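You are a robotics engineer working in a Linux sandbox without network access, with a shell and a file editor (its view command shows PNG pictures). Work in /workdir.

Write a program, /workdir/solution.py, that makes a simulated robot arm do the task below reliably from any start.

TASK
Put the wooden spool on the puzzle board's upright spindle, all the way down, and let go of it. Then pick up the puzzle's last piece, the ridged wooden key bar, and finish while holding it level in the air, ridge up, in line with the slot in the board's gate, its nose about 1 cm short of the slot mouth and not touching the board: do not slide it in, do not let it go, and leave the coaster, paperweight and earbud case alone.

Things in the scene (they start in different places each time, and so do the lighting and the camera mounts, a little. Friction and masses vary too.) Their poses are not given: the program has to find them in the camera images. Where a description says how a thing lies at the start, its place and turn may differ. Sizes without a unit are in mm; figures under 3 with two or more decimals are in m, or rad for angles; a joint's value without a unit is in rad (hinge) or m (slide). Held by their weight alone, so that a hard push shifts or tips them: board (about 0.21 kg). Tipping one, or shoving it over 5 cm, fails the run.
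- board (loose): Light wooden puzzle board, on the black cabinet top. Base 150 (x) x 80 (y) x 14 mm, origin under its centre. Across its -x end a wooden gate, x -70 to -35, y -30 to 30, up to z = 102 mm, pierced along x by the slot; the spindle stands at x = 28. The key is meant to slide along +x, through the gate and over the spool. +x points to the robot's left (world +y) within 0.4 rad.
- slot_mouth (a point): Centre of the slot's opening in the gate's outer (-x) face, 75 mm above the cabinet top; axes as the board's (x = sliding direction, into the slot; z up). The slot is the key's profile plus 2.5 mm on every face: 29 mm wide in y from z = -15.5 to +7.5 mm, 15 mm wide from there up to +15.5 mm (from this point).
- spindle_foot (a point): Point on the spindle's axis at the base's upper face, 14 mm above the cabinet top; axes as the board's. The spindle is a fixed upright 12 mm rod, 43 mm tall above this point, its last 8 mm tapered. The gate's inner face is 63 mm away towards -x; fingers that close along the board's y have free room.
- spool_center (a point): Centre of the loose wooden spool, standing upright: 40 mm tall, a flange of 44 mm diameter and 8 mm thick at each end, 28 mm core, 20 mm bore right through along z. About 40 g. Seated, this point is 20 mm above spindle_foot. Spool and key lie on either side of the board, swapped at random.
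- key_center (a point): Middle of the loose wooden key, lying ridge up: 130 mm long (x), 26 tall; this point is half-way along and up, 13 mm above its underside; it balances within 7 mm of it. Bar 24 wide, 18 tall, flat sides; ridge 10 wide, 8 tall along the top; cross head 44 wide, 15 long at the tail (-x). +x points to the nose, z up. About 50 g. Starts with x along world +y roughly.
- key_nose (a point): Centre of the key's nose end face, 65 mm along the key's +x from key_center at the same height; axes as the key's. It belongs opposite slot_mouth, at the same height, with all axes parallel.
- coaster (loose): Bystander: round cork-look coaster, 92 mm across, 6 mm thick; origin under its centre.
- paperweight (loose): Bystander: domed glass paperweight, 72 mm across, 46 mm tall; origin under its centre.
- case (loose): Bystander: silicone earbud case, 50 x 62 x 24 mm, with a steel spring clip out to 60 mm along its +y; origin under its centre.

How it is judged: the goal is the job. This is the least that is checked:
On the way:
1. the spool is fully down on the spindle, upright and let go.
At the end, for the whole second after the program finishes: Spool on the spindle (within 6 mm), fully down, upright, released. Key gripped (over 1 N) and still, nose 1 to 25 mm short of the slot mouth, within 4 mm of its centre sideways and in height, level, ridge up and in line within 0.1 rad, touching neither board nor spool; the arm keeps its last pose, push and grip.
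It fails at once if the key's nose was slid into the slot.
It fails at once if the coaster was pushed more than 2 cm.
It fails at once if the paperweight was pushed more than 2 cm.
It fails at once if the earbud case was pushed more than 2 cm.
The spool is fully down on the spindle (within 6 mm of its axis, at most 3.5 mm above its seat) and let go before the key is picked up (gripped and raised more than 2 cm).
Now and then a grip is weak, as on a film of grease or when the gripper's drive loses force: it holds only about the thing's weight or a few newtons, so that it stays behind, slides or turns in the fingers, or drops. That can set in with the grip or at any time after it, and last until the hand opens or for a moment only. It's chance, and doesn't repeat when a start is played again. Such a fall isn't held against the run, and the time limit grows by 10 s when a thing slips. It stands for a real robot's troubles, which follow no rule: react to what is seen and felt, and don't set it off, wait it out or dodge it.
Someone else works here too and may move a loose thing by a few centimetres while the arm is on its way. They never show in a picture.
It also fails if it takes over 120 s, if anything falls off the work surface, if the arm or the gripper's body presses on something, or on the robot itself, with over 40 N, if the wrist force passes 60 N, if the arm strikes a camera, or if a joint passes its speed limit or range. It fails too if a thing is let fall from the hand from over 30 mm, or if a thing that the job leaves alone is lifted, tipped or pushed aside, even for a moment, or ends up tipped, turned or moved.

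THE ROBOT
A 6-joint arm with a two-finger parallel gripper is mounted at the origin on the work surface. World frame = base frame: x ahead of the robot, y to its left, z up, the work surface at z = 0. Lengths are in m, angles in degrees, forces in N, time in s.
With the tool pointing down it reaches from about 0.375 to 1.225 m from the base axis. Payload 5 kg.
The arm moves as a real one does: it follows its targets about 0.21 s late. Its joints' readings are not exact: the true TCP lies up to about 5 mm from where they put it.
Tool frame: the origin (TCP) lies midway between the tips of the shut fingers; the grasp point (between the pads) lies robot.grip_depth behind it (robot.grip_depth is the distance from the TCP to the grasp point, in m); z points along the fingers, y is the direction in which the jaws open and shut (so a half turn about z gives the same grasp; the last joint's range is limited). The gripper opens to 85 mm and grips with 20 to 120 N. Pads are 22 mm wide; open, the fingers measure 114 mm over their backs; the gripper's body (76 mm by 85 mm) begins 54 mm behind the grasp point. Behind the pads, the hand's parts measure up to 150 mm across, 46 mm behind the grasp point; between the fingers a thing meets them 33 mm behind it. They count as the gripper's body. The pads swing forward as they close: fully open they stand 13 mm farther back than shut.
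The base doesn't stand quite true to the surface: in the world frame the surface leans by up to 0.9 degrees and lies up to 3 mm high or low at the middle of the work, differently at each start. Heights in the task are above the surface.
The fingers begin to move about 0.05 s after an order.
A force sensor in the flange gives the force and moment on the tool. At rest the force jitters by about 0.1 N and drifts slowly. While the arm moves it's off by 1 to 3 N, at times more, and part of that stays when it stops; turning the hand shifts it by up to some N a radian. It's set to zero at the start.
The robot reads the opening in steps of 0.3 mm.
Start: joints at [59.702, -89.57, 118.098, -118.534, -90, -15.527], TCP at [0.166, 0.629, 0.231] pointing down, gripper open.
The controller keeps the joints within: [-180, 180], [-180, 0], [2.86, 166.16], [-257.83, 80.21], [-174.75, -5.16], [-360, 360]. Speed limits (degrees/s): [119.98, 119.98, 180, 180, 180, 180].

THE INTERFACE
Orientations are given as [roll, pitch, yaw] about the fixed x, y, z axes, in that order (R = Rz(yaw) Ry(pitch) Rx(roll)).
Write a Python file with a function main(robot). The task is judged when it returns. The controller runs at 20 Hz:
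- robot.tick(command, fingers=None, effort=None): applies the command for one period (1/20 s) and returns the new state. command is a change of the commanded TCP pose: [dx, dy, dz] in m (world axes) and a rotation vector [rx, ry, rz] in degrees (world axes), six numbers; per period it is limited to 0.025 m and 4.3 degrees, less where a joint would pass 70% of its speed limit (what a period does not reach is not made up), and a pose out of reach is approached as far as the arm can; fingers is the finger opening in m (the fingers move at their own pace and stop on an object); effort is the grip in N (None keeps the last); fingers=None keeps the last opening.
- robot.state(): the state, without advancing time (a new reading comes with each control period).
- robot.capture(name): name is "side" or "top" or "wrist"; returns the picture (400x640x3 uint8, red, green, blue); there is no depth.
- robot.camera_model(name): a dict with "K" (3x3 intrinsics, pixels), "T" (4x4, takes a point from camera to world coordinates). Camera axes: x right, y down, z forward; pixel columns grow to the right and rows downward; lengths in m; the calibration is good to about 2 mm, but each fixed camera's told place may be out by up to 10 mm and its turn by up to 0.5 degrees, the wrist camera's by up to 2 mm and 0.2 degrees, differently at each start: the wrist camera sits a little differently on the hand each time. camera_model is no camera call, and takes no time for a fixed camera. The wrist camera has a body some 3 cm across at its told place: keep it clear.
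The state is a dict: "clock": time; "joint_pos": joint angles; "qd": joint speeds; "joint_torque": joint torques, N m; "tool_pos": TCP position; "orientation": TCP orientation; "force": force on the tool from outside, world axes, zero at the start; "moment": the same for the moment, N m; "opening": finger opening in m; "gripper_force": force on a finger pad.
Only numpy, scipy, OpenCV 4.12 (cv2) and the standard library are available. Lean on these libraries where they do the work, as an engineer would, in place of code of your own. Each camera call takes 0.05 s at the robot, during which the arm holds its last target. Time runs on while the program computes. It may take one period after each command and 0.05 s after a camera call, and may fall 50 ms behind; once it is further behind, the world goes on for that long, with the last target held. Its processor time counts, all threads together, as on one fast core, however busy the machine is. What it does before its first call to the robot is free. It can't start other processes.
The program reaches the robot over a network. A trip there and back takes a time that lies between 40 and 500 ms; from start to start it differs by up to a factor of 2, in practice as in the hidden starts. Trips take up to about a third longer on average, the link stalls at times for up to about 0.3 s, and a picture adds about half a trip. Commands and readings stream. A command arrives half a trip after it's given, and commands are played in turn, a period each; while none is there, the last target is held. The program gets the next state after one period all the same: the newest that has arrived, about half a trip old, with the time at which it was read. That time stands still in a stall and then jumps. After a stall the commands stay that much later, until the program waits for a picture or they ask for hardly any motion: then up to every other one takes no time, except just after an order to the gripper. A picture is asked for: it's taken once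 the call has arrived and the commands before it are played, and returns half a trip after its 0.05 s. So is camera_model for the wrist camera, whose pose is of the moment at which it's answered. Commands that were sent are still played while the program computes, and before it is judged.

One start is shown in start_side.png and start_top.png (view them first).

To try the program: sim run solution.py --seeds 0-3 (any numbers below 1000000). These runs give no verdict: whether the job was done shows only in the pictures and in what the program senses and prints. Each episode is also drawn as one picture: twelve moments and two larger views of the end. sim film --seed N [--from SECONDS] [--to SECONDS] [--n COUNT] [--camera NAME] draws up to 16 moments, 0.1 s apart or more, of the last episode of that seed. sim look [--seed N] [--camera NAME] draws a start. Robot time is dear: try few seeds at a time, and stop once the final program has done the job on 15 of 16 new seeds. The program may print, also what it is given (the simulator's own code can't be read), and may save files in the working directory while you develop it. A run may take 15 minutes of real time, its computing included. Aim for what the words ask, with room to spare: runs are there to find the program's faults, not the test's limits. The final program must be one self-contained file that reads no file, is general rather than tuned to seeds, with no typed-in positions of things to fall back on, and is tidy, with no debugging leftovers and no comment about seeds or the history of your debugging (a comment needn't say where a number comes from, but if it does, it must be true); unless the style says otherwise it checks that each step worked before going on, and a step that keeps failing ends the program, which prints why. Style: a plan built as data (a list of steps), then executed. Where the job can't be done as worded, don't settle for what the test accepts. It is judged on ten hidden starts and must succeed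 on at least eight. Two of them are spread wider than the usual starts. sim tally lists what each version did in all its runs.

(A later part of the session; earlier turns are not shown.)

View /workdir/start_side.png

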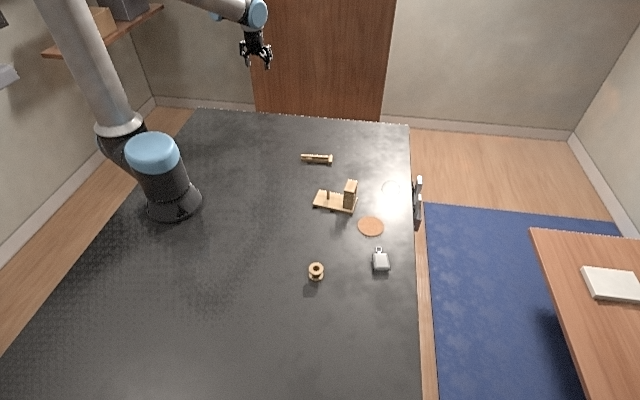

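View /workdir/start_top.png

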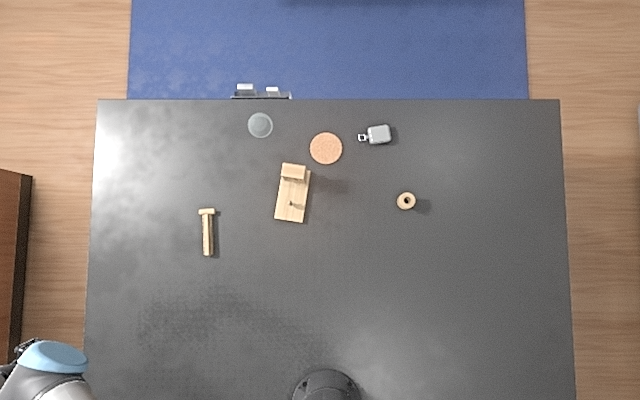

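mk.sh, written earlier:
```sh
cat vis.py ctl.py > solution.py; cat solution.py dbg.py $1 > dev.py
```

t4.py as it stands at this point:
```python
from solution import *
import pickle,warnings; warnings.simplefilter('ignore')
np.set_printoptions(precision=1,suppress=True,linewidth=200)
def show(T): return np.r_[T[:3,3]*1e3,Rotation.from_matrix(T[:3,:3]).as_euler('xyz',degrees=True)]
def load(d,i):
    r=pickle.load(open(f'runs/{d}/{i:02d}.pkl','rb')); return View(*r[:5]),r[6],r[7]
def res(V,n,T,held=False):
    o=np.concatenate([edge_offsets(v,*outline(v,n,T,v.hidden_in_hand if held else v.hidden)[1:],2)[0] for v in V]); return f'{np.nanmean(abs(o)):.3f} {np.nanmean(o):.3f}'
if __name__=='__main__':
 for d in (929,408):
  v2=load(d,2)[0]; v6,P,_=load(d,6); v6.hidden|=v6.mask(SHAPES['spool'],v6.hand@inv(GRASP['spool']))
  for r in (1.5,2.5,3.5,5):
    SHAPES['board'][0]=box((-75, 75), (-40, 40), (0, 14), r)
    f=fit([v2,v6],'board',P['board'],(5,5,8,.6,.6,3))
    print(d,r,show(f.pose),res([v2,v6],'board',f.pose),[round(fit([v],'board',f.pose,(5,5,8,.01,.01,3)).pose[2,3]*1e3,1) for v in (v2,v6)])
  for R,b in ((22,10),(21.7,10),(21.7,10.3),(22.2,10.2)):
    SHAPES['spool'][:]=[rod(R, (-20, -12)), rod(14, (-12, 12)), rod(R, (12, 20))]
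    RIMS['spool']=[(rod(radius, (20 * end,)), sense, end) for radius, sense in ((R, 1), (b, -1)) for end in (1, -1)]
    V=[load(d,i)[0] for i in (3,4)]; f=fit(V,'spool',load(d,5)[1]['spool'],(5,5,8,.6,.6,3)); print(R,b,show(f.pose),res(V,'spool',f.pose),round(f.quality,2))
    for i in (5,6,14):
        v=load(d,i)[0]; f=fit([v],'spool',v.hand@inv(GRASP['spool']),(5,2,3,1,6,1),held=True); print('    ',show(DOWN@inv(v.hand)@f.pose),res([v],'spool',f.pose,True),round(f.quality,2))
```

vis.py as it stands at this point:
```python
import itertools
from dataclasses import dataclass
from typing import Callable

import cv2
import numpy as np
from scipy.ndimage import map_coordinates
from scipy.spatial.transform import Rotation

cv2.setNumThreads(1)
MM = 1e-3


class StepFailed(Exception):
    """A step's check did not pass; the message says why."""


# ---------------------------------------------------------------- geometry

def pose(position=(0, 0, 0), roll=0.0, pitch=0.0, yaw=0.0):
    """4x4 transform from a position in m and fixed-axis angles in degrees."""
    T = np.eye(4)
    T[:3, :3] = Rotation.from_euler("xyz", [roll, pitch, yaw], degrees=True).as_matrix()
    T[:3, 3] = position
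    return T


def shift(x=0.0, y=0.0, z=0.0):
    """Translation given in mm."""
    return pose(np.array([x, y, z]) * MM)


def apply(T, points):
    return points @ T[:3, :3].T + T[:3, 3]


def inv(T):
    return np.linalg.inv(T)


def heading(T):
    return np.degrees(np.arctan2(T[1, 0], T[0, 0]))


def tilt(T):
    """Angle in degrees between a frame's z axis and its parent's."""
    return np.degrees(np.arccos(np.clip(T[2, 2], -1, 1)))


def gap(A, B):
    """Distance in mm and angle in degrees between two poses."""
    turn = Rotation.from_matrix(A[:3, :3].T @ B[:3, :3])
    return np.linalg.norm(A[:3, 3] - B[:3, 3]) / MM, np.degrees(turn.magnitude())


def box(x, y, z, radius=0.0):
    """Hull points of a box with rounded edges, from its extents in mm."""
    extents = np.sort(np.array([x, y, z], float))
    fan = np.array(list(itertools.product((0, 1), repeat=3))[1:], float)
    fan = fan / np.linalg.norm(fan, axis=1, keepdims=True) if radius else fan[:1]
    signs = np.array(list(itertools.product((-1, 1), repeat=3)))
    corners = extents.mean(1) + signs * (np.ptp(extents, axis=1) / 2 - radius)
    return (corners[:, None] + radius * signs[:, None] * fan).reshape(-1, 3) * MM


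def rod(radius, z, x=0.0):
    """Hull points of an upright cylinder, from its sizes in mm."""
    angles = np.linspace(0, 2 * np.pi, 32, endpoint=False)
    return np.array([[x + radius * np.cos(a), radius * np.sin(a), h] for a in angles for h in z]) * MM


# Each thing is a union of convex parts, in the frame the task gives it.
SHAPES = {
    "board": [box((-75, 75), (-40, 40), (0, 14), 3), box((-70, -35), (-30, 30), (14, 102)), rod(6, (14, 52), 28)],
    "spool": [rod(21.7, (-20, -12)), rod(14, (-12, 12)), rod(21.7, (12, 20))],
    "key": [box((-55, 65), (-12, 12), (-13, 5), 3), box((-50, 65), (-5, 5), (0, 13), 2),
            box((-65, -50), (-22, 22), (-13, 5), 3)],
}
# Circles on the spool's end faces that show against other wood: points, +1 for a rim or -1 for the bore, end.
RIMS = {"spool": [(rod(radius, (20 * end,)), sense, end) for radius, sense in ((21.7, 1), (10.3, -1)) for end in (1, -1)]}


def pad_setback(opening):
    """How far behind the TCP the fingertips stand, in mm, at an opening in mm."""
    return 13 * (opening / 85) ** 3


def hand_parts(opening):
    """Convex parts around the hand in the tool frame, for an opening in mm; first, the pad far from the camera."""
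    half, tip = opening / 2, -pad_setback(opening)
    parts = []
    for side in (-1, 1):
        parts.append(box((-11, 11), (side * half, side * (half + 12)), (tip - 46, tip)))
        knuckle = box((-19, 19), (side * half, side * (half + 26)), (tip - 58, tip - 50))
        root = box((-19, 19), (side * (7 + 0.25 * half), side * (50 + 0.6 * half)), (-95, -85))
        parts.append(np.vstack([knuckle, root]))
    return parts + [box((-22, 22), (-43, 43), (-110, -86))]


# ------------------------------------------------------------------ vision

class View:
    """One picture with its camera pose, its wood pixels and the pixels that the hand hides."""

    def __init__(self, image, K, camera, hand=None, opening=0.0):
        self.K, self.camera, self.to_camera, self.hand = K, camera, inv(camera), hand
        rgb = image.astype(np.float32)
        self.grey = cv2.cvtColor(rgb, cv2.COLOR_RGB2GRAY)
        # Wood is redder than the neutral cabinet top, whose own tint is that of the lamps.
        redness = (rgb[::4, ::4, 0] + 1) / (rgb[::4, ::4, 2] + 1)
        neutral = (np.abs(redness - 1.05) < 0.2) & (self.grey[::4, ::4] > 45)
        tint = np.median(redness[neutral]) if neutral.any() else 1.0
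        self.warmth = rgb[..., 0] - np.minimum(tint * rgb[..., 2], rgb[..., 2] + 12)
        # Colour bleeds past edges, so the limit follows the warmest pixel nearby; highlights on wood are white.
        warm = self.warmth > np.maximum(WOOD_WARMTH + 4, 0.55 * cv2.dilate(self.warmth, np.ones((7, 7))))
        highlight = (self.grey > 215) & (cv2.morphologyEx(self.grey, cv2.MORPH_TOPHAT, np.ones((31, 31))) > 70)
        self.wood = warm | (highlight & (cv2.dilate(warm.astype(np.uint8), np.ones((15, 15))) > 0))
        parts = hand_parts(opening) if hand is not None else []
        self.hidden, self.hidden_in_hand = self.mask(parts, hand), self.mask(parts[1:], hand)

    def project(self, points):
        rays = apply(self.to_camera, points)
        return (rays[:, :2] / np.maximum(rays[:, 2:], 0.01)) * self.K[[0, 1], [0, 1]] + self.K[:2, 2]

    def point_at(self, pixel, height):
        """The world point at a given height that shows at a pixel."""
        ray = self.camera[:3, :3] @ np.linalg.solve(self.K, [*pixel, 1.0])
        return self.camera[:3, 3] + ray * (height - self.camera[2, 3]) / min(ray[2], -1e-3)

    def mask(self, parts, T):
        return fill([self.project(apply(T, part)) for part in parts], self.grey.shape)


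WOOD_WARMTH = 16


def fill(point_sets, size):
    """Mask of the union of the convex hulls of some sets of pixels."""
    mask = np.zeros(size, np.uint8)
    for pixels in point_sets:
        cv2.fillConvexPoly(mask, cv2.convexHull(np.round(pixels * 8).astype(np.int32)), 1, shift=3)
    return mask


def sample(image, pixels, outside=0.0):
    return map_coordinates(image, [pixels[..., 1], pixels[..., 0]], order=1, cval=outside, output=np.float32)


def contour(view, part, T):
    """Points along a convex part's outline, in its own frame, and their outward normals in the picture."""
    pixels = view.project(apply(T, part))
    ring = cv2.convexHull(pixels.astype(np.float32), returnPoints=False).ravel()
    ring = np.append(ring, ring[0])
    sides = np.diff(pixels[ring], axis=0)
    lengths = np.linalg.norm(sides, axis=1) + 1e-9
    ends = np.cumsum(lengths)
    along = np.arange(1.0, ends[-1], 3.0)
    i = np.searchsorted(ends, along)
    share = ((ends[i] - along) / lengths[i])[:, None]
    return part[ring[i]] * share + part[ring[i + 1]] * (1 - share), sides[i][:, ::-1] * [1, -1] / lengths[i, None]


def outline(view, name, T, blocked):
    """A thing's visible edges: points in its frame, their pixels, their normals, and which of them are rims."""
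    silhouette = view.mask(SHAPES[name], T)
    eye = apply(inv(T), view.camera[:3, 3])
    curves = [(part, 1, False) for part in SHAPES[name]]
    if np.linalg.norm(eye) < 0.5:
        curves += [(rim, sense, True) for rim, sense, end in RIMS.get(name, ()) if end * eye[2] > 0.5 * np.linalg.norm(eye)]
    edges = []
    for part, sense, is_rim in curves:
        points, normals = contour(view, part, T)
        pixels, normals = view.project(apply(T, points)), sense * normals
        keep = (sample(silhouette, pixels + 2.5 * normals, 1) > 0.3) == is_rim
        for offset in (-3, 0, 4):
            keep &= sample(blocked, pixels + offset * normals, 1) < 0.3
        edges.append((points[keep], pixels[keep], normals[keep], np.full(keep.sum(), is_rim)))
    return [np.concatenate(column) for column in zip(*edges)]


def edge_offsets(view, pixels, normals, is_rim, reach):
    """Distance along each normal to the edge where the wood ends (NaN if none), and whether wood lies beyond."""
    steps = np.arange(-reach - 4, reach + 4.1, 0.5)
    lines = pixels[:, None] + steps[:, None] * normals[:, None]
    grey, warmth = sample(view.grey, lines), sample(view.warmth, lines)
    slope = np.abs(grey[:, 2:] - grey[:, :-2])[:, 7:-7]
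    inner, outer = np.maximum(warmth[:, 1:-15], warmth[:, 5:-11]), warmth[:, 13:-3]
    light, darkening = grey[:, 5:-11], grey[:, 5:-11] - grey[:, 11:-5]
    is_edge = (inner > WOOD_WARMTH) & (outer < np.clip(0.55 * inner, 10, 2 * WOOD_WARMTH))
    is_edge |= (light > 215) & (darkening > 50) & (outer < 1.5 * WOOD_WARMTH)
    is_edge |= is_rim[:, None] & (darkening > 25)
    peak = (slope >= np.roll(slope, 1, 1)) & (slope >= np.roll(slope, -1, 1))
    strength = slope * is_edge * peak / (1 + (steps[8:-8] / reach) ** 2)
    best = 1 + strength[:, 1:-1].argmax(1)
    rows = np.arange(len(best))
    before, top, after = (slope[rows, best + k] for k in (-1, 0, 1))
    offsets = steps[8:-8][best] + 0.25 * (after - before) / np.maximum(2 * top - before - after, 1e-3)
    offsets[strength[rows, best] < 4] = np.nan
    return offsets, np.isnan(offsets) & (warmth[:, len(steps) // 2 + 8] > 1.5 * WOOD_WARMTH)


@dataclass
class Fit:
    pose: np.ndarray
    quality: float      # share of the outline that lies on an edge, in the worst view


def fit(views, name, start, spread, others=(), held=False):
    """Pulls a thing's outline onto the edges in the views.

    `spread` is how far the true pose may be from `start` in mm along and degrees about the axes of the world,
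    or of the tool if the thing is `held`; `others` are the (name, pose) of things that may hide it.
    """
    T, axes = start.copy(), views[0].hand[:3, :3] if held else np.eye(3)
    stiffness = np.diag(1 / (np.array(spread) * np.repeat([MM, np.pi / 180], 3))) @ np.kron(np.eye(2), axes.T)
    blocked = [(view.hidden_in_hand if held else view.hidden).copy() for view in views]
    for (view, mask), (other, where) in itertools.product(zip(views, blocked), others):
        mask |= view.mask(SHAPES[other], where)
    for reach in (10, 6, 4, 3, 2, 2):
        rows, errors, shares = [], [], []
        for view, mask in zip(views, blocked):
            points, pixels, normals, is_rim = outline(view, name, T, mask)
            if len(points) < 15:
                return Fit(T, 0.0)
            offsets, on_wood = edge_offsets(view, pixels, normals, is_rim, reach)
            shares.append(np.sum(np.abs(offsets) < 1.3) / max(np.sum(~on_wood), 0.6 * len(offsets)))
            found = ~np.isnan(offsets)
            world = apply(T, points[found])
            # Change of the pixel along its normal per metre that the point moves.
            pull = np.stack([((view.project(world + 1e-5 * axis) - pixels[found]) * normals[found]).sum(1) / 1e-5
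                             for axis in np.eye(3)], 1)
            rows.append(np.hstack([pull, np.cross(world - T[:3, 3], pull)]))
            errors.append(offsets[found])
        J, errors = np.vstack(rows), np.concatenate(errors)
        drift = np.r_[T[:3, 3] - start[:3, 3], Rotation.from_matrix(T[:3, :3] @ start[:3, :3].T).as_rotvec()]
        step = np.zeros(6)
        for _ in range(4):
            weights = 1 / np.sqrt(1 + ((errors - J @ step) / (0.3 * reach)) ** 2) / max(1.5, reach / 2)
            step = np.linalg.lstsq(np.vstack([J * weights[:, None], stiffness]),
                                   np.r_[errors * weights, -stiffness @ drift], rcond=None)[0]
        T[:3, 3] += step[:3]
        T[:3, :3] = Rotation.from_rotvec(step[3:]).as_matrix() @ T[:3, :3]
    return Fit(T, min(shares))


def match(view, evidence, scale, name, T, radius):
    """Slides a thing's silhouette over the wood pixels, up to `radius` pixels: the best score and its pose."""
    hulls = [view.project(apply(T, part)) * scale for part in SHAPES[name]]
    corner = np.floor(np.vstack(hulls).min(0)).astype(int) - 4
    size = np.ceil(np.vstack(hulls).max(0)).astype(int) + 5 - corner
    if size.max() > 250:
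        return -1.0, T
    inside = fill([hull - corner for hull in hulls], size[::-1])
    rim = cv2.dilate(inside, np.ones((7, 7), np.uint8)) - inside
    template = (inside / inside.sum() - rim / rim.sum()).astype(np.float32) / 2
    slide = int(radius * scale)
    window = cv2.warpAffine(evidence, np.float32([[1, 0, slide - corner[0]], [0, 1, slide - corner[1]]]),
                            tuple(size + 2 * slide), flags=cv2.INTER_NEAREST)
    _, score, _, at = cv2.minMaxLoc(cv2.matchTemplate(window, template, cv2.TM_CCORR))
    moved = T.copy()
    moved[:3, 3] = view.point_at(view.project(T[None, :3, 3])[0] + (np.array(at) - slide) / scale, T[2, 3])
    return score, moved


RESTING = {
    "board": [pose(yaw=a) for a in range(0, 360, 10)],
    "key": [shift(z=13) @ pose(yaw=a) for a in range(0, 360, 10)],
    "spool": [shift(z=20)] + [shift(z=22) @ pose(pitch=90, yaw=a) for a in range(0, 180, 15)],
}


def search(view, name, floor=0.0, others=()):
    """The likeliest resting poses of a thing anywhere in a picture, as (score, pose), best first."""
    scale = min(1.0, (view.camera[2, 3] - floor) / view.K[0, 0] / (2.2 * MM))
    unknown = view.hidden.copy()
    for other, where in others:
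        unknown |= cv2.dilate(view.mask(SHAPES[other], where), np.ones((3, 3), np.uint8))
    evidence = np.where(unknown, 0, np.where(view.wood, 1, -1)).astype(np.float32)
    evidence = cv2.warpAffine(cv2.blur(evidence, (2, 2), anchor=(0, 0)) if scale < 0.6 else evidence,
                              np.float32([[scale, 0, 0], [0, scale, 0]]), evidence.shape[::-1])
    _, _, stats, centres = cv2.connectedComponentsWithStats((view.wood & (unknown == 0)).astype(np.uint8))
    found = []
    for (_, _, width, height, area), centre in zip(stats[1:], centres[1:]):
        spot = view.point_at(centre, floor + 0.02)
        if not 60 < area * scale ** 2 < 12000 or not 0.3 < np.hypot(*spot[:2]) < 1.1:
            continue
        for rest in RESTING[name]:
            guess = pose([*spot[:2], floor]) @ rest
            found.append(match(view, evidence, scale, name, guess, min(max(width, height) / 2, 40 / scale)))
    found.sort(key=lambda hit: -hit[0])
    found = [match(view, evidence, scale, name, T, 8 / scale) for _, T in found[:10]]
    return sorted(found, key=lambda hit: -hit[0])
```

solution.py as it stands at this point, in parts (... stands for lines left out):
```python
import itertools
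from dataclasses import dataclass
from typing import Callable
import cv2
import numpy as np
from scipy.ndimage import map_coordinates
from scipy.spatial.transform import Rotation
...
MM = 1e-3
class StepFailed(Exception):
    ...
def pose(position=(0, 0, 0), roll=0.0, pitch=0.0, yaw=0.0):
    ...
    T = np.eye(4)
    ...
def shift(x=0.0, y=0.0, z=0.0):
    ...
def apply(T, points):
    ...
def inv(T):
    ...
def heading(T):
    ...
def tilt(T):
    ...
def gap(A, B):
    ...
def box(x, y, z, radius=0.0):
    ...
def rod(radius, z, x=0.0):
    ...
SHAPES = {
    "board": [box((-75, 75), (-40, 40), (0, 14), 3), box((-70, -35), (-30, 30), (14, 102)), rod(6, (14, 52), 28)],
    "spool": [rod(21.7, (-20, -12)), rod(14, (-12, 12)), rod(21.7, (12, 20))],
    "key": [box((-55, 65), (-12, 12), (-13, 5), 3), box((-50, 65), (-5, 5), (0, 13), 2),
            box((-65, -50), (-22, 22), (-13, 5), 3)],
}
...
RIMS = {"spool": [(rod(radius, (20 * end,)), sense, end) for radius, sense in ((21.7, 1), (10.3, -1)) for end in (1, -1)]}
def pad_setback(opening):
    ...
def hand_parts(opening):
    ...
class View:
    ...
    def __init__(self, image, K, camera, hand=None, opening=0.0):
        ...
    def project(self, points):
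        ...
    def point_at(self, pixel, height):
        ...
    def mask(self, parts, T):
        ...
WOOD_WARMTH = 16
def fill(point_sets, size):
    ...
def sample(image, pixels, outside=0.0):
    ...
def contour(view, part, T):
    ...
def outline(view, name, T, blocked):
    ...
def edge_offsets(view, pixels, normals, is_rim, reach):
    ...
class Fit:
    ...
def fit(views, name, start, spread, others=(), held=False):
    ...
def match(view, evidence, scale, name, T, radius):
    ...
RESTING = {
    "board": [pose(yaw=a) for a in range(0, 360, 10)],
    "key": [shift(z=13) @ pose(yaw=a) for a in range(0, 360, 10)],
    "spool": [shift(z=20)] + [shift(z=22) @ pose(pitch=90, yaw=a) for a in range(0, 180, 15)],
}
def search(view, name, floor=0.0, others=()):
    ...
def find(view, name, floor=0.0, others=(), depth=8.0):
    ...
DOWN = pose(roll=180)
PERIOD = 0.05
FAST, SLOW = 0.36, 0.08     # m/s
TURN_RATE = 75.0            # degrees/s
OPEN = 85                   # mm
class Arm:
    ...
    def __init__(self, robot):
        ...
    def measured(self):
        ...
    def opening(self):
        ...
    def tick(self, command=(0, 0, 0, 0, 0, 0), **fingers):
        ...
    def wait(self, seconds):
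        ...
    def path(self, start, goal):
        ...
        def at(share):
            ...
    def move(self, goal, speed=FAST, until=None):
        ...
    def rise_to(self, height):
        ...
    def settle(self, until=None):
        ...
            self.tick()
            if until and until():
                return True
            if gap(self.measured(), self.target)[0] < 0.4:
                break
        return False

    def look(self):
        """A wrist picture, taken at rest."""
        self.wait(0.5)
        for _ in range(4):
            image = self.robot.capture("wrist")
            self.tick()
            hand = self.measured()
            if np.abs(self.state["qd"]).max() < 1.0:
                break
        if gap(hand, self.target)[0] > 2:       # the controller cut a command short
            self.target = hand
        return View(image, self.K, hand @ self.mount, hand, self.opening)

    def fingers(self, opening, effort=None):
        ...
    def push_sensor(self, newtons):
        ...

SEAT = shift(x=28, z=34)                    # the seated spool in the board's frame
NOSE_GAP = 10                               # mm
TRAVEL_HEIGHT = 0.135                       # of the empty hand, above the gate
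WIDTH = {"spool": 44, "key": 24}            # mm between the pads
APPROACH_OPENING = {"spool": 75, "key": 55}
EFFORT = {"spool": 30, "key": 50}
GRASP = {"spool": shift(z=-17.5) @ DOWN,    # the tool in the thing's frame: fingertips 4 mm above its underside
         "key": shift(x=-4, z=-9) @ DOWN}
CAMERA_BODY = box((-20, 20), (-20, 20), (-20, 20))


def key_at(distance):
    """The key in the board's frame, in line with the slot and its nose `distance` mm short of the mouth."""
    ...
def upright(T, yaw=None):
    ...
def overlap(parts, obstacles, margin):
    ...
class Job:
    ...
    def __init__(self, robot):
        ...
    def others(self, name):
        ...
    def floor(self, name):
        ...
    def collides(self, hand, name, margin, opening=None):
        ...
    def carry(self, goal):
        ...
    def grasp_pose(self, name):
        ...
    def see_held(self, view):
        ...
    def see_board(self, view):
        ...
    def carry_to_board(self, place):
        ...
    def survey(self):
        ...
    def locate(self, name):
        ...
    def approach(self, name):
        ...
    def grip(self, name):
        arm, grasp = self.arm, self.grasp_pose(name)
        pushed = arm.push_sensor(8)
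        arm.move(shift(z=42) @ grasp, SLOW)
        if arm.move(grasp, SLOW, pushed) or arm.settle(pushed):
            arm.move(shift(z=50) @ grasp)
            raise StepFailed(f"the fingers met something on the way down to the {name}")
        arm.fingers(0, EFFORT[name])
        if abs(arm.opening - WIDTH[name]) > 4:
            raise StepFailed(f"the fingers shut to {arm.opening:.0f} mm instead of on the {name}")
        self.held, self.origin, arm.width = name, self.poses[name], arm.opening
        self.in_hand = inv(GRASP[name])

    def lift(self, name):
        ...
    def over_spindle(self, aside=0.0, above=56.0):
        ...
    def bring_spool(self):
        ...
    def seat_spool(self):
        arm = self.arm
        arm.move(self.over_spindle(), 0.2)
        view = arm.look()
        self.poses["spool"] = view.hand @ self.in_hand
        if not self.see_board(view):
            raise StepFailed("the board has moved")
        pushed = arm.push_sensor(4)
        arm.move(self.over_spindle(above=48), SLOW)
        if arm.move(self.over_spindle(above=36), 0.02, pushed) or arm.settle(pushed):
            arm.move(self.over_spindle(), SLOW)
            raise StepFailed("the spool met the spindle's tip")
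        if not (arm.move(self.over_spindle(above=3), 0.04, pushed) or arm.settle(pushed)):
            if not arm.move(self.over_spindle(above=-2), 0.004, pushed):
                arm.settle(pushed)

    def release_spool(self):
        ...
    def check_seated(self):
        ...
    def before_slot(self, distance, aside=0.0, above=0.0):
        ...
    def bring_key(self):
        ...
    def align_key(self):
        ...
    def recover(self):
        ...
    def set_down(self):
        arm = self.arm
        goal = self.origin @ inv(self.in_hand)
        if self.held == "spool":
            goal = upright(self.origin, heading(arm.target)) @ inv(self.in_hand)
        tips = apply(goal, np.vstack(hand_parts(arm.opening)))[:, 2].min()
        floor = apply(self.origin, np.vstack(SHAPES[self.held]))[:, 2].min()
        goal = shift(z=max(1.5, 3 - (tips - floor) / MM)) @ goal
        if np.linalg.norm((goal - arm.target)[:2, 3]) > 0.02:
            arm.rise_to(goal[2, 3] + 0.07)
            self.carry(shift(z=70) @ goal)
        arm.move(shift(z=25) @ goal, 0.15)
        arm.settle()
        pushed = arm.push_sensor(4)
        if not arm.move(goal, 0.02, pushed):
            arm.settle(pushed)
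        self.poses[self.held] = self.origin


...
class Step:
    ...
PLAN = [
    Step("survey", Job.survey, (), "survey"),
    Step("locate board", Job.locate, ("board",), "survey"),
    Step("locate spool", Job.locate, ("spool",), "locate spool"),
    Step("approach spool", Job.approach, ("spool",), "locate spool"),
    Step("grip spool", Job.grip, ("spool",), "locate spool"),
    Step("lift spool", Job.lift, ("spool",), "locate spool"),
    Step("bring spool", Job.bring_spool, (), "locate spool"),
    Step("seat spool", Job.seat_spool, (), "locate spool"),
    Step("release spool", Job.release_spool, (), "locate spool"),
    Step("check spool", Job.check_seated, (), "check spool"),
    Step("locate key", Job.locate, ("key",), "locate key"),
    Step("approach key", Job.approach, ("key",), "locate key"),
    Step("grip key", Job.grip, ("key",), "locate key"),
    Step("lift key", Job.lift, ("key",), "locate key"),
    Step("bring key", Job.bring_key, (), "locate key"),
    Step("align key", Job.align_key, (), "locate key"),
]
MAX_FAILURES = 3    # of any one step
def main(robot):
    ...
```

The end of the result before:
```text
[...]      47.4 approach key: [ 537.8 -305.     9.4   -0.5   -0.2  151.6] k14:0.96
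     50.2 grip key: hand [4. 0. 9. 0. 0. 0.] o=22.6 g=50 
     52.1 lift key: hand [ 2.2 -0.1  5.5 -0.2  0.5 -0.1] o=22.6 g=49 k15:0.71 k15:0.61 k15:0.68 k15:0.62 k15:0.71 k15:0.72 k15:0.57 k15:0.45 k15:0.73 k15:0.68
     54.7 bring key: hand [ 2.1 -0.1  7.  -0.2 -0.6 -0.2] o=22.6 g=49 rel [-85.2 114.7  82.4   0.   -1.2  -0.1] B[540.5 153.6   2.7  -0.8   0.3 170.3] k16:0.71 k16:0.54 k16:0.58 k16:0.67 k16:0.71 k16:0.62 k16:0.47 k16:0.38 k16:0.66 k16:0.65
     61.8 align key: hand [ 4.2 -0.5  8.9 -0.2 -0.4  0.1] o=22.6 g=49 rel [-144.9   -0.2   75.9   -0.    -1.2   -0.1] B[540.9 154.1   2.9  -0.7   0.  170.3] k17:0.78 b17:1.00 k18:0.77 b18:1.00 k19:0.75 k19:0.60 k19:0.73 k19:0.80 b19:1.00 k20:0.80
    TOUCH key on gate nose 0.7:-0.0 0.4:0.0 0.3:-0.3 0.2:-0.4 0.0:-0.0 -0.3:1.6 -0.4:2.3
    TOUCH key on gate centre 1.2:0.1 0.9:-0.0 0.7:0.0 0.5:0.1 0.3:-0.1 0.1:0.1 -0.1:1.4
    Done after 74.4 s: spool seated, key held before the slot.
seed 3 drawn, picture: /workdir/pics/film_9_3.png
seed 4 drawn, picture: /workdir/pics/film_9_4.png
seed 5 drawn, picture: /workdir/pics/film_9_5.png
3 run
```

```bash
cd /workdir; cat > zoom.py <<'E'
from t4 import *
import sys
def fits(d):
    F=[];f=open(f'runs/{d}/fits','rb')
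    while True:
        try: F.append(pickle.load(f))
        except EOFError: return F
def zoom(d,i,name,T=None,k=4,h=200,w=120):
    r=pickle.load(open(f'runs/{d}/{i:02d}.pkl','rb')); v=View(*r[:5])
    if T is None: T=max([x for x in fits(d) if x[0]==i and x[1]==name],key=lambda x:x[3])[2]
    _,px,n,rim=outline(v,name,T,v.hidden_in_hand if r[8]==name else v.hidden); o=edge_offsets(v,px,n,rim,2)[0]
    c=((px.min(0)+px.max(0))/2).astype(int); x=np.clip(c[0]-w//2,0,640-w); y=np.clip(c[1]-h//2,0,400-h)
    im=cv2.resize(r[0][y:y+h,x:x+w],None,fx=k,fy=k,interpolation=cv2.INTER_CUBIC)
    for q,e in zip(px,o): cv2.circle(im,tuple(np.round((q-[x,y]+.5)*k-.5).astype(int)),1,(0,255,0) if abs(e)<1.3 else (255,0,0),-1)
    return im[...,::-1]
if __name__=='__main__':
    a=np.hstack([zoom(528,i,'key',h=220) for i in (10,11,12,15)])
    b=np.hstack([zoom(d,i,'spool',h=130) for d,i in ((528,4),(528,5),(528,8),(290,8))])
    cv2.imwrite('d/m.png',np.vstack([a,b]))
E
python3 zoom.py
```

View /workdir/d/m.png

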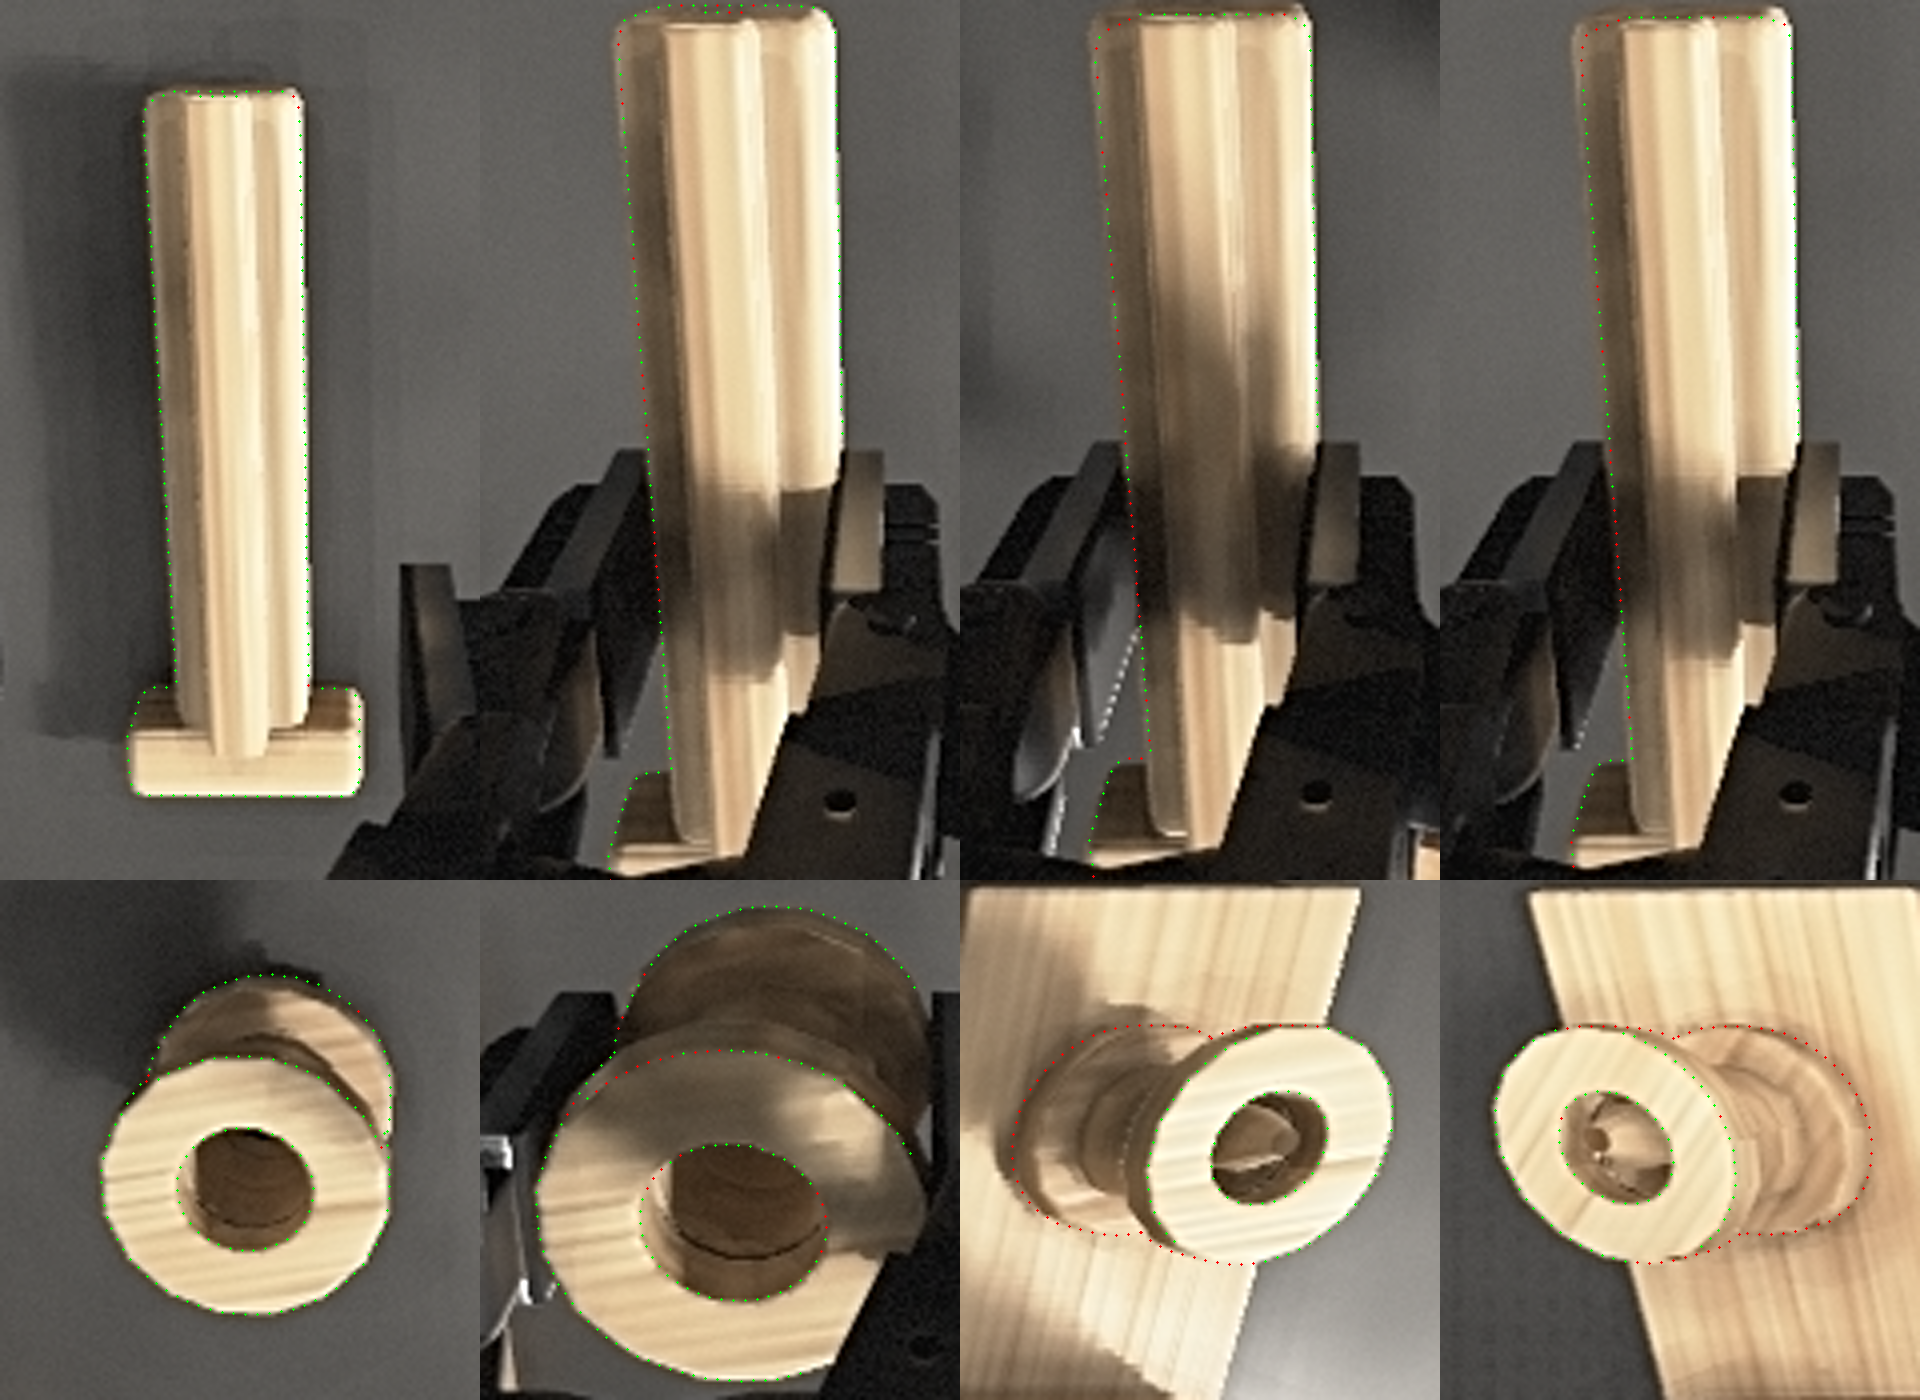

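```bash
cd /workdir; python3 - <<'E'
s=open('vis.py').read()
a=s.index('def edge_offsets'); b=s.index('@dataclass\nclass Fit')
s=s[:a]+'''def edge_offsets(view, pixels, normals, is_rim, reach):
    """Distance along each normal to the edge where the wood ends (NaN if none), and whether wood lies beyond."""
    steps = np.arange(-reach - 6, reach + 6.1, 0.5)
    lines = pixels[:, None] + steps[:, None] * normals[:, None]
    grey, warmth = sample(view.grey, lines), sample(view.warmth, lines)

    def at(profile, distance):
        """The profile's values `distance` pixels beyond each candidate edge."""
        first = int(12 + 2 * distance)
        return profile[..., first:first + len(steps) - 24]

    inner, outer, far = np.maximum(at(warmth, -3.5), at(warmth, -1.5)), at(warmth, 2.5), at(warmth, 5.5)
    darkening = at(grey, -1.5) - at(grey, 1.5)
    is_edge = (inner > far + 10) & (outer - far < 0.25 * (inner - far)) & (far < 1.5 * WOOD_WARMTH)
    is_edge |= (at(grey, -1.5) > 215) & (darkening > 50) & (outer < WOOD_WARMTH)
    is_edge |= is_rim[:, None] & (darkening > 25)
    # Shaded wood can be as bright as the cabinet top, so the loss of colour counts as well.
    slope = np.hypot(at(grey, 0.5) - at(grey, -0.5), 1.5 * np.maximum(at(warmth, -1) - at(warmth, 1), 0))
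    peak = (slope >= np.roll(slope, 1, 1)) & (slope >= np.roll(slope, -1, 1))
    strength = slope * is_edge * peak / (1 + (at(steps, 0) / reach) ** 2)
    best = 1 + strength[:, 1:-1].argmax(1)
    rows = np.arange(len(best))
    before, top, after = (slope[rows, best + k] for k in (-1, 0, 1))
    offsets = at(steps, 0)[best] + 0.25 * (after - before) / np.maximum(2 * top - before - after, 1e-3)
    offsets[strength[rows, best] < 4] = np.nan
    return offsets, np.isnan(offsets) & (warmth[:, len(steps) // 2 + 8] > 1.5 * WOOD_WARMTH)


'''+s[b:]
open('vis.py','w').write(s)
E
sh mk.sh; cat > t5.py <<'E'
from zoom import *
import glob
def heldviews(name):
    for p in sorted(glob.glob('runs/*/*.pkl')):
        r=pickle.load(open(p,'rb'))
        if r[8]==name and r[5][:4]!='seat': yield p,View(*r[:5])
if __name__=='__main__':
  for p,v in heldviews('key'):
    o=[]
    for pert in (np.eye(4),shift(x=2,z=3)@pose(pitch=-2),shift(x=-2,z=-3)@pose(pitch=3)):
        f=fit([v],'key',v.hand@inv(GRASP['key'])@pert,(5,2,3,1,6,1),held=True); T=DOWN@inv(v.hand)@f.pose; o.append((T@shift(x=65))[2,3]*1e3)
    print(p,show(T),np.array(o),round(f.quality,2),res([v],'key',f.pose,True))
  for R,b in ((21.7,10.3),(21.3,10.1),(21,10)):
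    SHAPES['spool'][:]=[rod(R, (-20, -12)), rod(14, (-12, 12)), rod(R, (12, 20))]
    RIMS['spool']=[(rod(radius, (20 * end,)), sense, end) for radius, sense in ((R, 1), (b, -1)) for end in (1, -1)]
    for d in (837,290,882,528):
        V=[load(d,i)[0] for i in (3,4)]; f=fit(V,'spool',load(d,5)[1]['spool'],(5,5,8,.6,.6,3))
        v=load(d,5)[0]; g=fit([v],'spool',v.hand@inv(GRASP['spool']),(5,2,3,1,6,1),held=True)
        v8,P,_=load(d,8); B=fit([v8],'board',P['board'],(5,5,1,.3,.3,3),[('spool',P['spool'])]).pose; h=fit([v8],'spool',B@SEAT,(3,3,4,.3,.3,1))
        print(R,d,show(f.pose)[2].round(1),res(V,'spool',f.pose),'| hand',show(DOWN@inv(v.hand)@g.pose)[:5],res([v],'spool',g.pose,True),'| seat',show(inv(B)@h.pose)[:3],res([v8],'spool',h.pose))
E
python3 t5.py
```

```text
runs/290/11.pkl [ 4.6  0.   8.8 -0.2  1.1  0.1] [8.1 8.6 7.6] 0.94 0.260 0.083
runs/290/12.pkl [ 4.6  0.1  8.5 -0.2  1.3  0. ] [7.7 8.1 7. ] 0.97 0.237 0.076
runs/290/13.pkl [ 4.7  0.1  8.8 -0.2  1.3  0.1] [7.5 7.9 7.3] 0.96 0.231 0.059
runs/290/14.pkl [ 4.7  0.1  8.7 -0.1  1.3  0.1] [7.4 7.8 7.2] 0.97 0.240 0.079
runs/290/15.pkl [ 4.7  0.1  8.6 -0.2  1.2  0. ] [7.7 7.8 7.2] 0.98 0.239 0.100
runs/528/11.pkl [ 4.7 -0.3  9.9 -0.3 -0.1 -0.1] [10.7 11.2 10. ] 0.99 0.312 0.051
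runs/528/12.pkl [ 4.8 -0.3  9.9 -0.3 -0.2 -0. ] [10.7 11.2 10.1] 0.91 0.301 0.012
runs/528/15.pkl [ 3.8 -0.4  9.1 -0.2 -0.7 -0.1] [10.2 10.8  9.9] 0.96 0.329 0.012
runs/528/16.pkl [ 3.9 -0.3  8.7 -0.2 -0.2 -0. ] [ 9.9 10.3  9. ] 0.9 0.292 0.030
runs/528/17.pkl [ 4.2 -0.4  9.  -0.2 -0.2  0.1] [ 9.9 10.5  9.2] 0.93 0.238 0.045
runs/528/18.pkl [ 4.2 -0.4  9.1 -0.2 -0.2  0.1] [ 9.6 10.2  9.3] 0.93 0.225 0.049
runs/528/19.pkl [ 4.2 -0.4  9.  -0.2 -0.1  0.1] [ 9.8 10.4  9.2] 0.94 0.224 0.037
runs/528/20.pkl [ 4.2 -0.4  9.1 -0.2 -0.2  0. ] [ 9.7 10.3  9.3] 0.93 0.222 0.017
runs/528/21.pkl [ 4.2 -0.4  9.  -0.2 -0.1  0. ] [ 9.7 10.3  9.2] 0.93 0.213 0.039
runs/837/11.pkl [ 4.  -0.2  8.1 -0.1 -0.1 -0. ] [8.7 9.1 8.2] 0.99 0.218 0.008
runs/837/12.pkl [ 4.  -0.3  8.1 -0.1 -0.2 -0.1] [8.9 9.3 8.3] 0.99 0.207 0.024
runs/837/13.pkl [ 4.  -0.3  8.  -0.1 -0.2 -0. ] [8.9 9.4 8.3] 0.99 0.211 0.032
runs/837/14.pkl [ 4.  -0.2  8.  -0.1 -0.1 -0.1] [8.7 9.2 8.2] 0.94 0.207 0.033
runs/837/15.pkl [ 4.  -0.2  8.  -0.1 -0.2 -0.1] [8.9 9.3 8.3] 0.99 0.216 0.018
runs/837/16.pkl [ 4.  -0.2  8.  -0.1 -0.2 -0. ] [8.7 9.2 8.2] 0.99 0.217 0.021
runs/882/11.pkl [ 4.   0.2  9.  -0.1 -0.4 -0. ] [ 9.9 10.3  9.4] 0.95 0.242 0.031
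runs/882/12.pkl [ 4.1  0.2  9.1 -0.1 -0.2 -0. ] [ 9.7 10.2  9.3] 0.97 0.183 0.028
runs/882/13.pkl [ 4.1  0.2  8.7 -0.1  0.1  0.1] [9.1 9.6 8.6] 0.93 0.214 0.026
runs/882/14.pkl [ 4.1  0.2  8.7 -0.1  0.   0.1] [9.3 9.8 8.6] 0.92 0.203 0.042
runs/882/15.pkl [ 4.1  0.2  8.8 -0.1 -0.   0.1] [9.4 9.9 8.8] 0.91 0.211 0.046
21.7 837 17.2 0.345 0.046 | hand [-0.9  0.4 16.7 -0.1  0.6] 0.385 -0.034 | seat [29.7  1.1 31.9] 0.239 -0.044
21.7 290 16.8 0.360 0.047 | hand [-0.9  0.4 16.9 -0.   1.8] 0.423 -0.017 | seat [26.   1.8 31.7] 0.261 -0.086
21.7 882 22.4 0.365 0.019 | hand [-0.5  0.4 17.8  0.2  0.4] 0.388 -0.093 | seat [28.2  1.3 31.2] 0.210 -0.048
21.7 528 22.6 0.368 -0.092 | hand [-0.7  0.1 16.7 -0.2  0.1] 0.376 -0.110 | seat [26.3 -2.1 31. ] 0.215 -0.135
21.3 837 19.0 0.411 0.172 | hand [ 0.1  0.2 18.2 -0.1  1. ] 0.430 -0.029 | seat [29.9 -0.8 34.1] 0.204 -0.001
21.3 290 17.9 0.459 0.237 | hand [ 0.2  0.1 18.5  0.1  2. ] 0.449 0.001 | seat [26.2 -0.4 34.3] 0.238 -0.022
21.3 882 23.9 0.442 0.156 | hand [ 0.7  0.1 19.4  0.3  0.6] 0.419 -0.067 | seat [28.5 -0.9 33.7] 0.177 -0.007
21.3 528 23.8 0.335 0.051 | hand [ 0.3 -0.2 18.2 -0.1  0.4] 0.368 -0.087 | seat [26.5  0.  33.6] 0.176 -0.080
21 837 20.4 0.524 0.238 | hand [ 0.9 -0.1 19.4 -0.2  1.3] 0.416 0.040 | seat [30.  -2.1 35.6] 0.228 0.054
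21 290 19.0 0.622 0.326 | hand [ 1.  -0.1 19.6  0.3  2.2] 0.441 0.037 | seat [26.4 -2.  36.2] 0.237 0.058
21 882 25.4 0.510 0.196 | hand [ 1.5 -0.  20.5  0.3  0.8] 0.420 -0.043 | seat [28.7 -2.3 35.4] 0.218 0.082
21 528 25.1 0.469 0.160 | hand [ 1.2 -0.4 19.4  0.   0.6] 0.376 -0.087 | seat [26.8  1.7 35.6] 0.182 0.005
```

```bash
cd /workdir; sed -i 's/21\.7/21.3/g; s/(10.3, -1)/(10.1, -1)/' vis.py; python3 - <<'E'
s=open('ctl.py').read()
def rep(a,b):
    global s
    assert a in s,a
    s=s.replace(a,b)
rep("shift(z=-17.5) @ DOWN,  ","shift(z=-16) @ DOWN,    ")
rep("""        if not (arm.move(self.over_spindle(above=3), 0.04, pushed) or arm.settle(pushed)):
            if not arm.move(self.over_spindle(above=-2), 0.004, pushed):
                arm.settle(pushed)
""","""        touched = arm.lower(self.over_spindle(above=2), 0.04, pushed) or arm.lower(self.over_spindle(above=-4), 0.004, pushed)
        print('touch',touched,(inv(self.poses["board"] @ SEAT) @ arm.target @ self.in_hand)[2, 3] / MM)
""")
rep("if arm.move(self.over_spindle(above=36), 0.02, pushed) or arm.settle(pushed):","if arm.lower(self.over_spindle(above=36), 0.02, pushed):")
rep("if arm.move(grasp, SLOW, pushed) or arm.settle(pushed):","if arm.lower(grasp, SLOW, pushed):")
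rep("""        pushed = arm.push_sensor(4)
        if not arm.move(goal, 0.02, pushed):
            arm.settle(pushed)
""","""        arm.lower(goal, 0.02, arm.push_sensor(4))
""")
rep('''    def look(self):''','''    def lower(self, goal, speed, pushed):
        """Moves until at the goal or `pushed()`; in that case backs off to where the push began and returns True."""
        if self.move(goal, speed, pushed) or self.settle(pushed):
            self.move(self.measured())
            return True
        return False

    def look(self):''')
open('ctl.py','w').write(s)
E
sh mk.sh; sim run dev.py --seeds 6-13 > d/log1; grep -E "^seed.*ran|peaks|DIR| s, |Done|Giving|touch|align|check|rror|fail" d/log1 | cut -c1-260
```

```text
seed 6: ran (45.68 s, 0.62 s of it while the program computed)
  peaks (forces smoothed over 0.04 s; joint_speed as a share of its limit): {'wrist_N': 27.34, 'joint_speed': 0.53}
    DIR runs/674
    touch True -2.6598446068214505
     27.2 check spool: [474.6 129.1  41.5  -0.1  -0.1 174.3] rel [27.6 -0.2 33.5 -0.   0.  -0. ] B[502.  126.3   8.   -0.1  -0.1 174.3] b8:0.99 s8:0.96
     44.0 align key: hand [ 4.  -0.5  9.2  0.2 -0.8 -0. ] o=22.6 g=49 rel [-144.8   -0.2   75.2    0.1   -0.1    0.1] B[503.7 128.1   7.9   0.3  -0.4 174.5] k13:1.00 b13:0.99 k14:1.00 b14:0.98 k15:1.00 b15:0.98
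    Done after 44.0 s: spool seated, key held before the slot.
seed 7: ran (66.05 s, 0.45 s of it while the program computed)
  peaks (forces smoothed over 0.04 s; joint_speed as a share of its limit): {'wrist_N': 38.05, 'joint_speed': 0.52}
    DIR runs/438
    touch True -1.8855734437359088
     25.4 check spool: [443.  106.2  39.5  -0.6   0.5 167.7] rel [27.  -1.2 34.2  0.  -0.  -0. ] B[469.5  99.5   5.5  -0.6   0.5 167.7] b8:1.00 s8:0.85
    33.4 s, lift key: the grip on the key has lost its force
    45.7 s, lift key: the grip on the key has lost its force
     64.5 align key: hand [ 4.6  0.6  9.3 -0.   0.3  0. ] o=22.6 g=49 rel [-144.7   -0.3   75.1   -0.     0.     0.2] B[468.   97.    5.2  -0.4   0.5 167.6] k19:0.94 b19:0.99 k20:0.94 b20:0.99 k21:0.94 b21:0.99
    Done after 64.5 s: spool seated, key held before the slot.
seed 8: ran (43.91 s, 0.42 s of it while the program computed)
  peaks (forces smoothed over 0.04 s; joint_speed as a share of its limit): {'wrist_N': 29.11, 'joint_speed': 0.49}; upsets: ['spool was moved 16 mm at 6.3 s']
    DIR runs/502
    touch True -1.9366894798365022
     26.4 check spool: [ 627.3   -2.7   36.8   -0.     0.1 -166.8] rel [27.1  0.4 33.4 -0.  -0.   0. ] B[ 653.6    3.9    3.5    0.     0.1 -166.8] b8:1.00 s8:0.91
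     42.2 align key: hand [ 3.7  0.8  8.3  0.3  0.2 -0.1] o=22.6 g=49 rel [-144.8   -0.2   75.1   -0.    -0.1    0.1] B[ 654.3    5.7    2.7   -0.    -0.2 -166.7] k13:0.97 b13:1.00 k14:0.97 b14:1.00 k15:0.97 b15:1.00
    Done after 42.2 s: spool seated, key held before the slot.
seed 9: ran (68.14 s, 0.61 s of it while the program computed)
  peaks (forces smoothed over 0.04 s; joint_speed as a share of its limit): {'wrist_N': 32.82, 'joint_speed': 0.48}; upsets: ['spool was moved 22 mm at 6.8 s']
    DIR runs/574
    touch True -1.9856900584650141
     28.7 check spool: [ 627.7  -22.8   35.7    0.1   -0.3 -167.4] rel [25.5  0.7 33.5  0.  -0.   0. ] B[ 652.3  -16.7    2.2    0.1   -0.3 -167.4] b8:0.97 s8:0.97
    41.0 s, bring key: the key slipped in the fingers by 2 mm and 3 degrees
     66.3 align key: hand [ 3.7 -0.7  8.5  0.7 -0.3  0.1] o=22.6 g=49 rel [-145.     0.3   74.2   -0.2   -0.2   -0. ] B[ 653.3  -15.     3.1    0.6   -0.6 -167.1] k17:0.88 b17:0.99 k18:0.89 b18:1.00 k19:0.93 b19:0.99 k20:0.92 b20:1.00
    Done after 66.3 s: spool seated, key held before the slot.
seed 10: ran (47.07 s, 0.5 s of it while the program computed)
  peaks (forces smoothed over 0.04 s; joint_speed as a share of its limit): {'wrist_N': 30.99, 'joint_speed': 0.49}
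    DIR runs/982
    touch True -2.4729195354000026
     28.8 check spool: [490.   17.2  39.7   0.2  -0.1 164.3] rel [28.  -0.9 34.2  0.  -0.  -0. ] B[516.7   8.7   5.4   0.2  -0.1 164.3] b8:1.00 s8:0.80
     45.3 align key: hand [ 3.7  1.3  9.   0.4 -0.9 -0. ] o=22.6 g=49 rel [-145.1   -0.    75.     0.1   -0.2   -0. ] B[515.2   6.6   4.8   0.5  -0.5 164.1] k13:0.98 b13:0.73 k14:0.99 b14:1.00 k15:0.99 b15:0.99
    Done after 45.3 s: spool seated, key held before the slot.
seed 11: ran (40.57 s, 0.47 s of it while the program computed)
  peaks (forces smoothed over 0.04 s; joint_speed as a share of its limit): {'wrist_N': 28.58, 'joint_speed': 0.43}
    DIR runs/812
    touch True -2.035559658306778
     26.3 check spool: [587.2 -10.7  34.    0.    0.6 158.9] rel [27.1 -0.2 33.5  0.   0.   0. ] B[612.7 -20.7   0.8   0.    0.6 158.9] b8:1.00 s8:0.99
     39.0 align key: hand [ 4.1 -0.5  8.9  0.1  0.1  0. ] o=22.6 g=49 rel [-144.5    0.8   74.8   -0.6   -0.1    0.1] B[614.  -19.8   0.9   0.5   0.6 158.6] k13:0.94 b13:0.99 k14:0.94 b14:0.99
    Done after 39.0 s: spool seated, key held before the slot.
seed 12: ran (45.98 s, 0.47 s of it while the program computed)
  peaks (forces smoothed over 0.04 s; joint_speed as a share of its limit): {'wrist_N': 43.88, 'joint_speed': 0.47}
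    DIR runs/695
    touch True -1.4605799137624442
     27.2 check spool: [526.7  83.5  39.2   0.6   0.9 165.3] rel [27.  -1.  34.3  0.  -0.  -0. ] B[553.   75.2   5.3   0.6   0.9 165.3] b8:0.99 s8:0.86
     44.2 align key: hand [4.7 0.3 7.2 0.2 2.1 0.2] o=22.6 g=49 rel [-144.9   -0.3   75.8    0.    -0.     0.1] B[551.7  73.6   5.6   0.7   0.8 165.5] k13:0.98 b13:0.99 k14:0.97 b14:0.99 k15:0.98 b15:0.99
    Done after 44.2 s: spool seated, key held before the slot.
seed 13: ran (65.48 s, 0.57 s of it while the program computed)
  peaks (forces smoothed over 0.04 s; joint_speed as a share of its limit): {'wrist_N': 37.73, 'joint_speed': 0.51}; upsets: ['spool was moved 32 mm at 5.6 s']
    DIR runs/252
    15.9 s, bring spool: the grip on the spool has lost its force
    touch True -2.2587041707124653
     47.9 check spool: [474.9 118.   39.    0.1  -0.1 169.2] rel [26.7 -0.3 33.5 -0.  -0.  -0. ] B[501.  112.6   5.4   0.1  -0.  169.2] b14:1.00 s14:0.92
     63.8 align key: hand [ 3.8 -0.9  9.4 -0.4 -0.5 -0.1] o=22.6 g=49 rel [-145.     0.3   74.9   -0.2    0.1   -0.2] B[499.9 110.3   5.8   0.1  -0.5 169.2] k19:0.91 b19:0.99 k20:0.89 b20:0.99 k21:0.90 b21:0.99
    Done after 63.8 s: spool seated, key held before the slot.
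```

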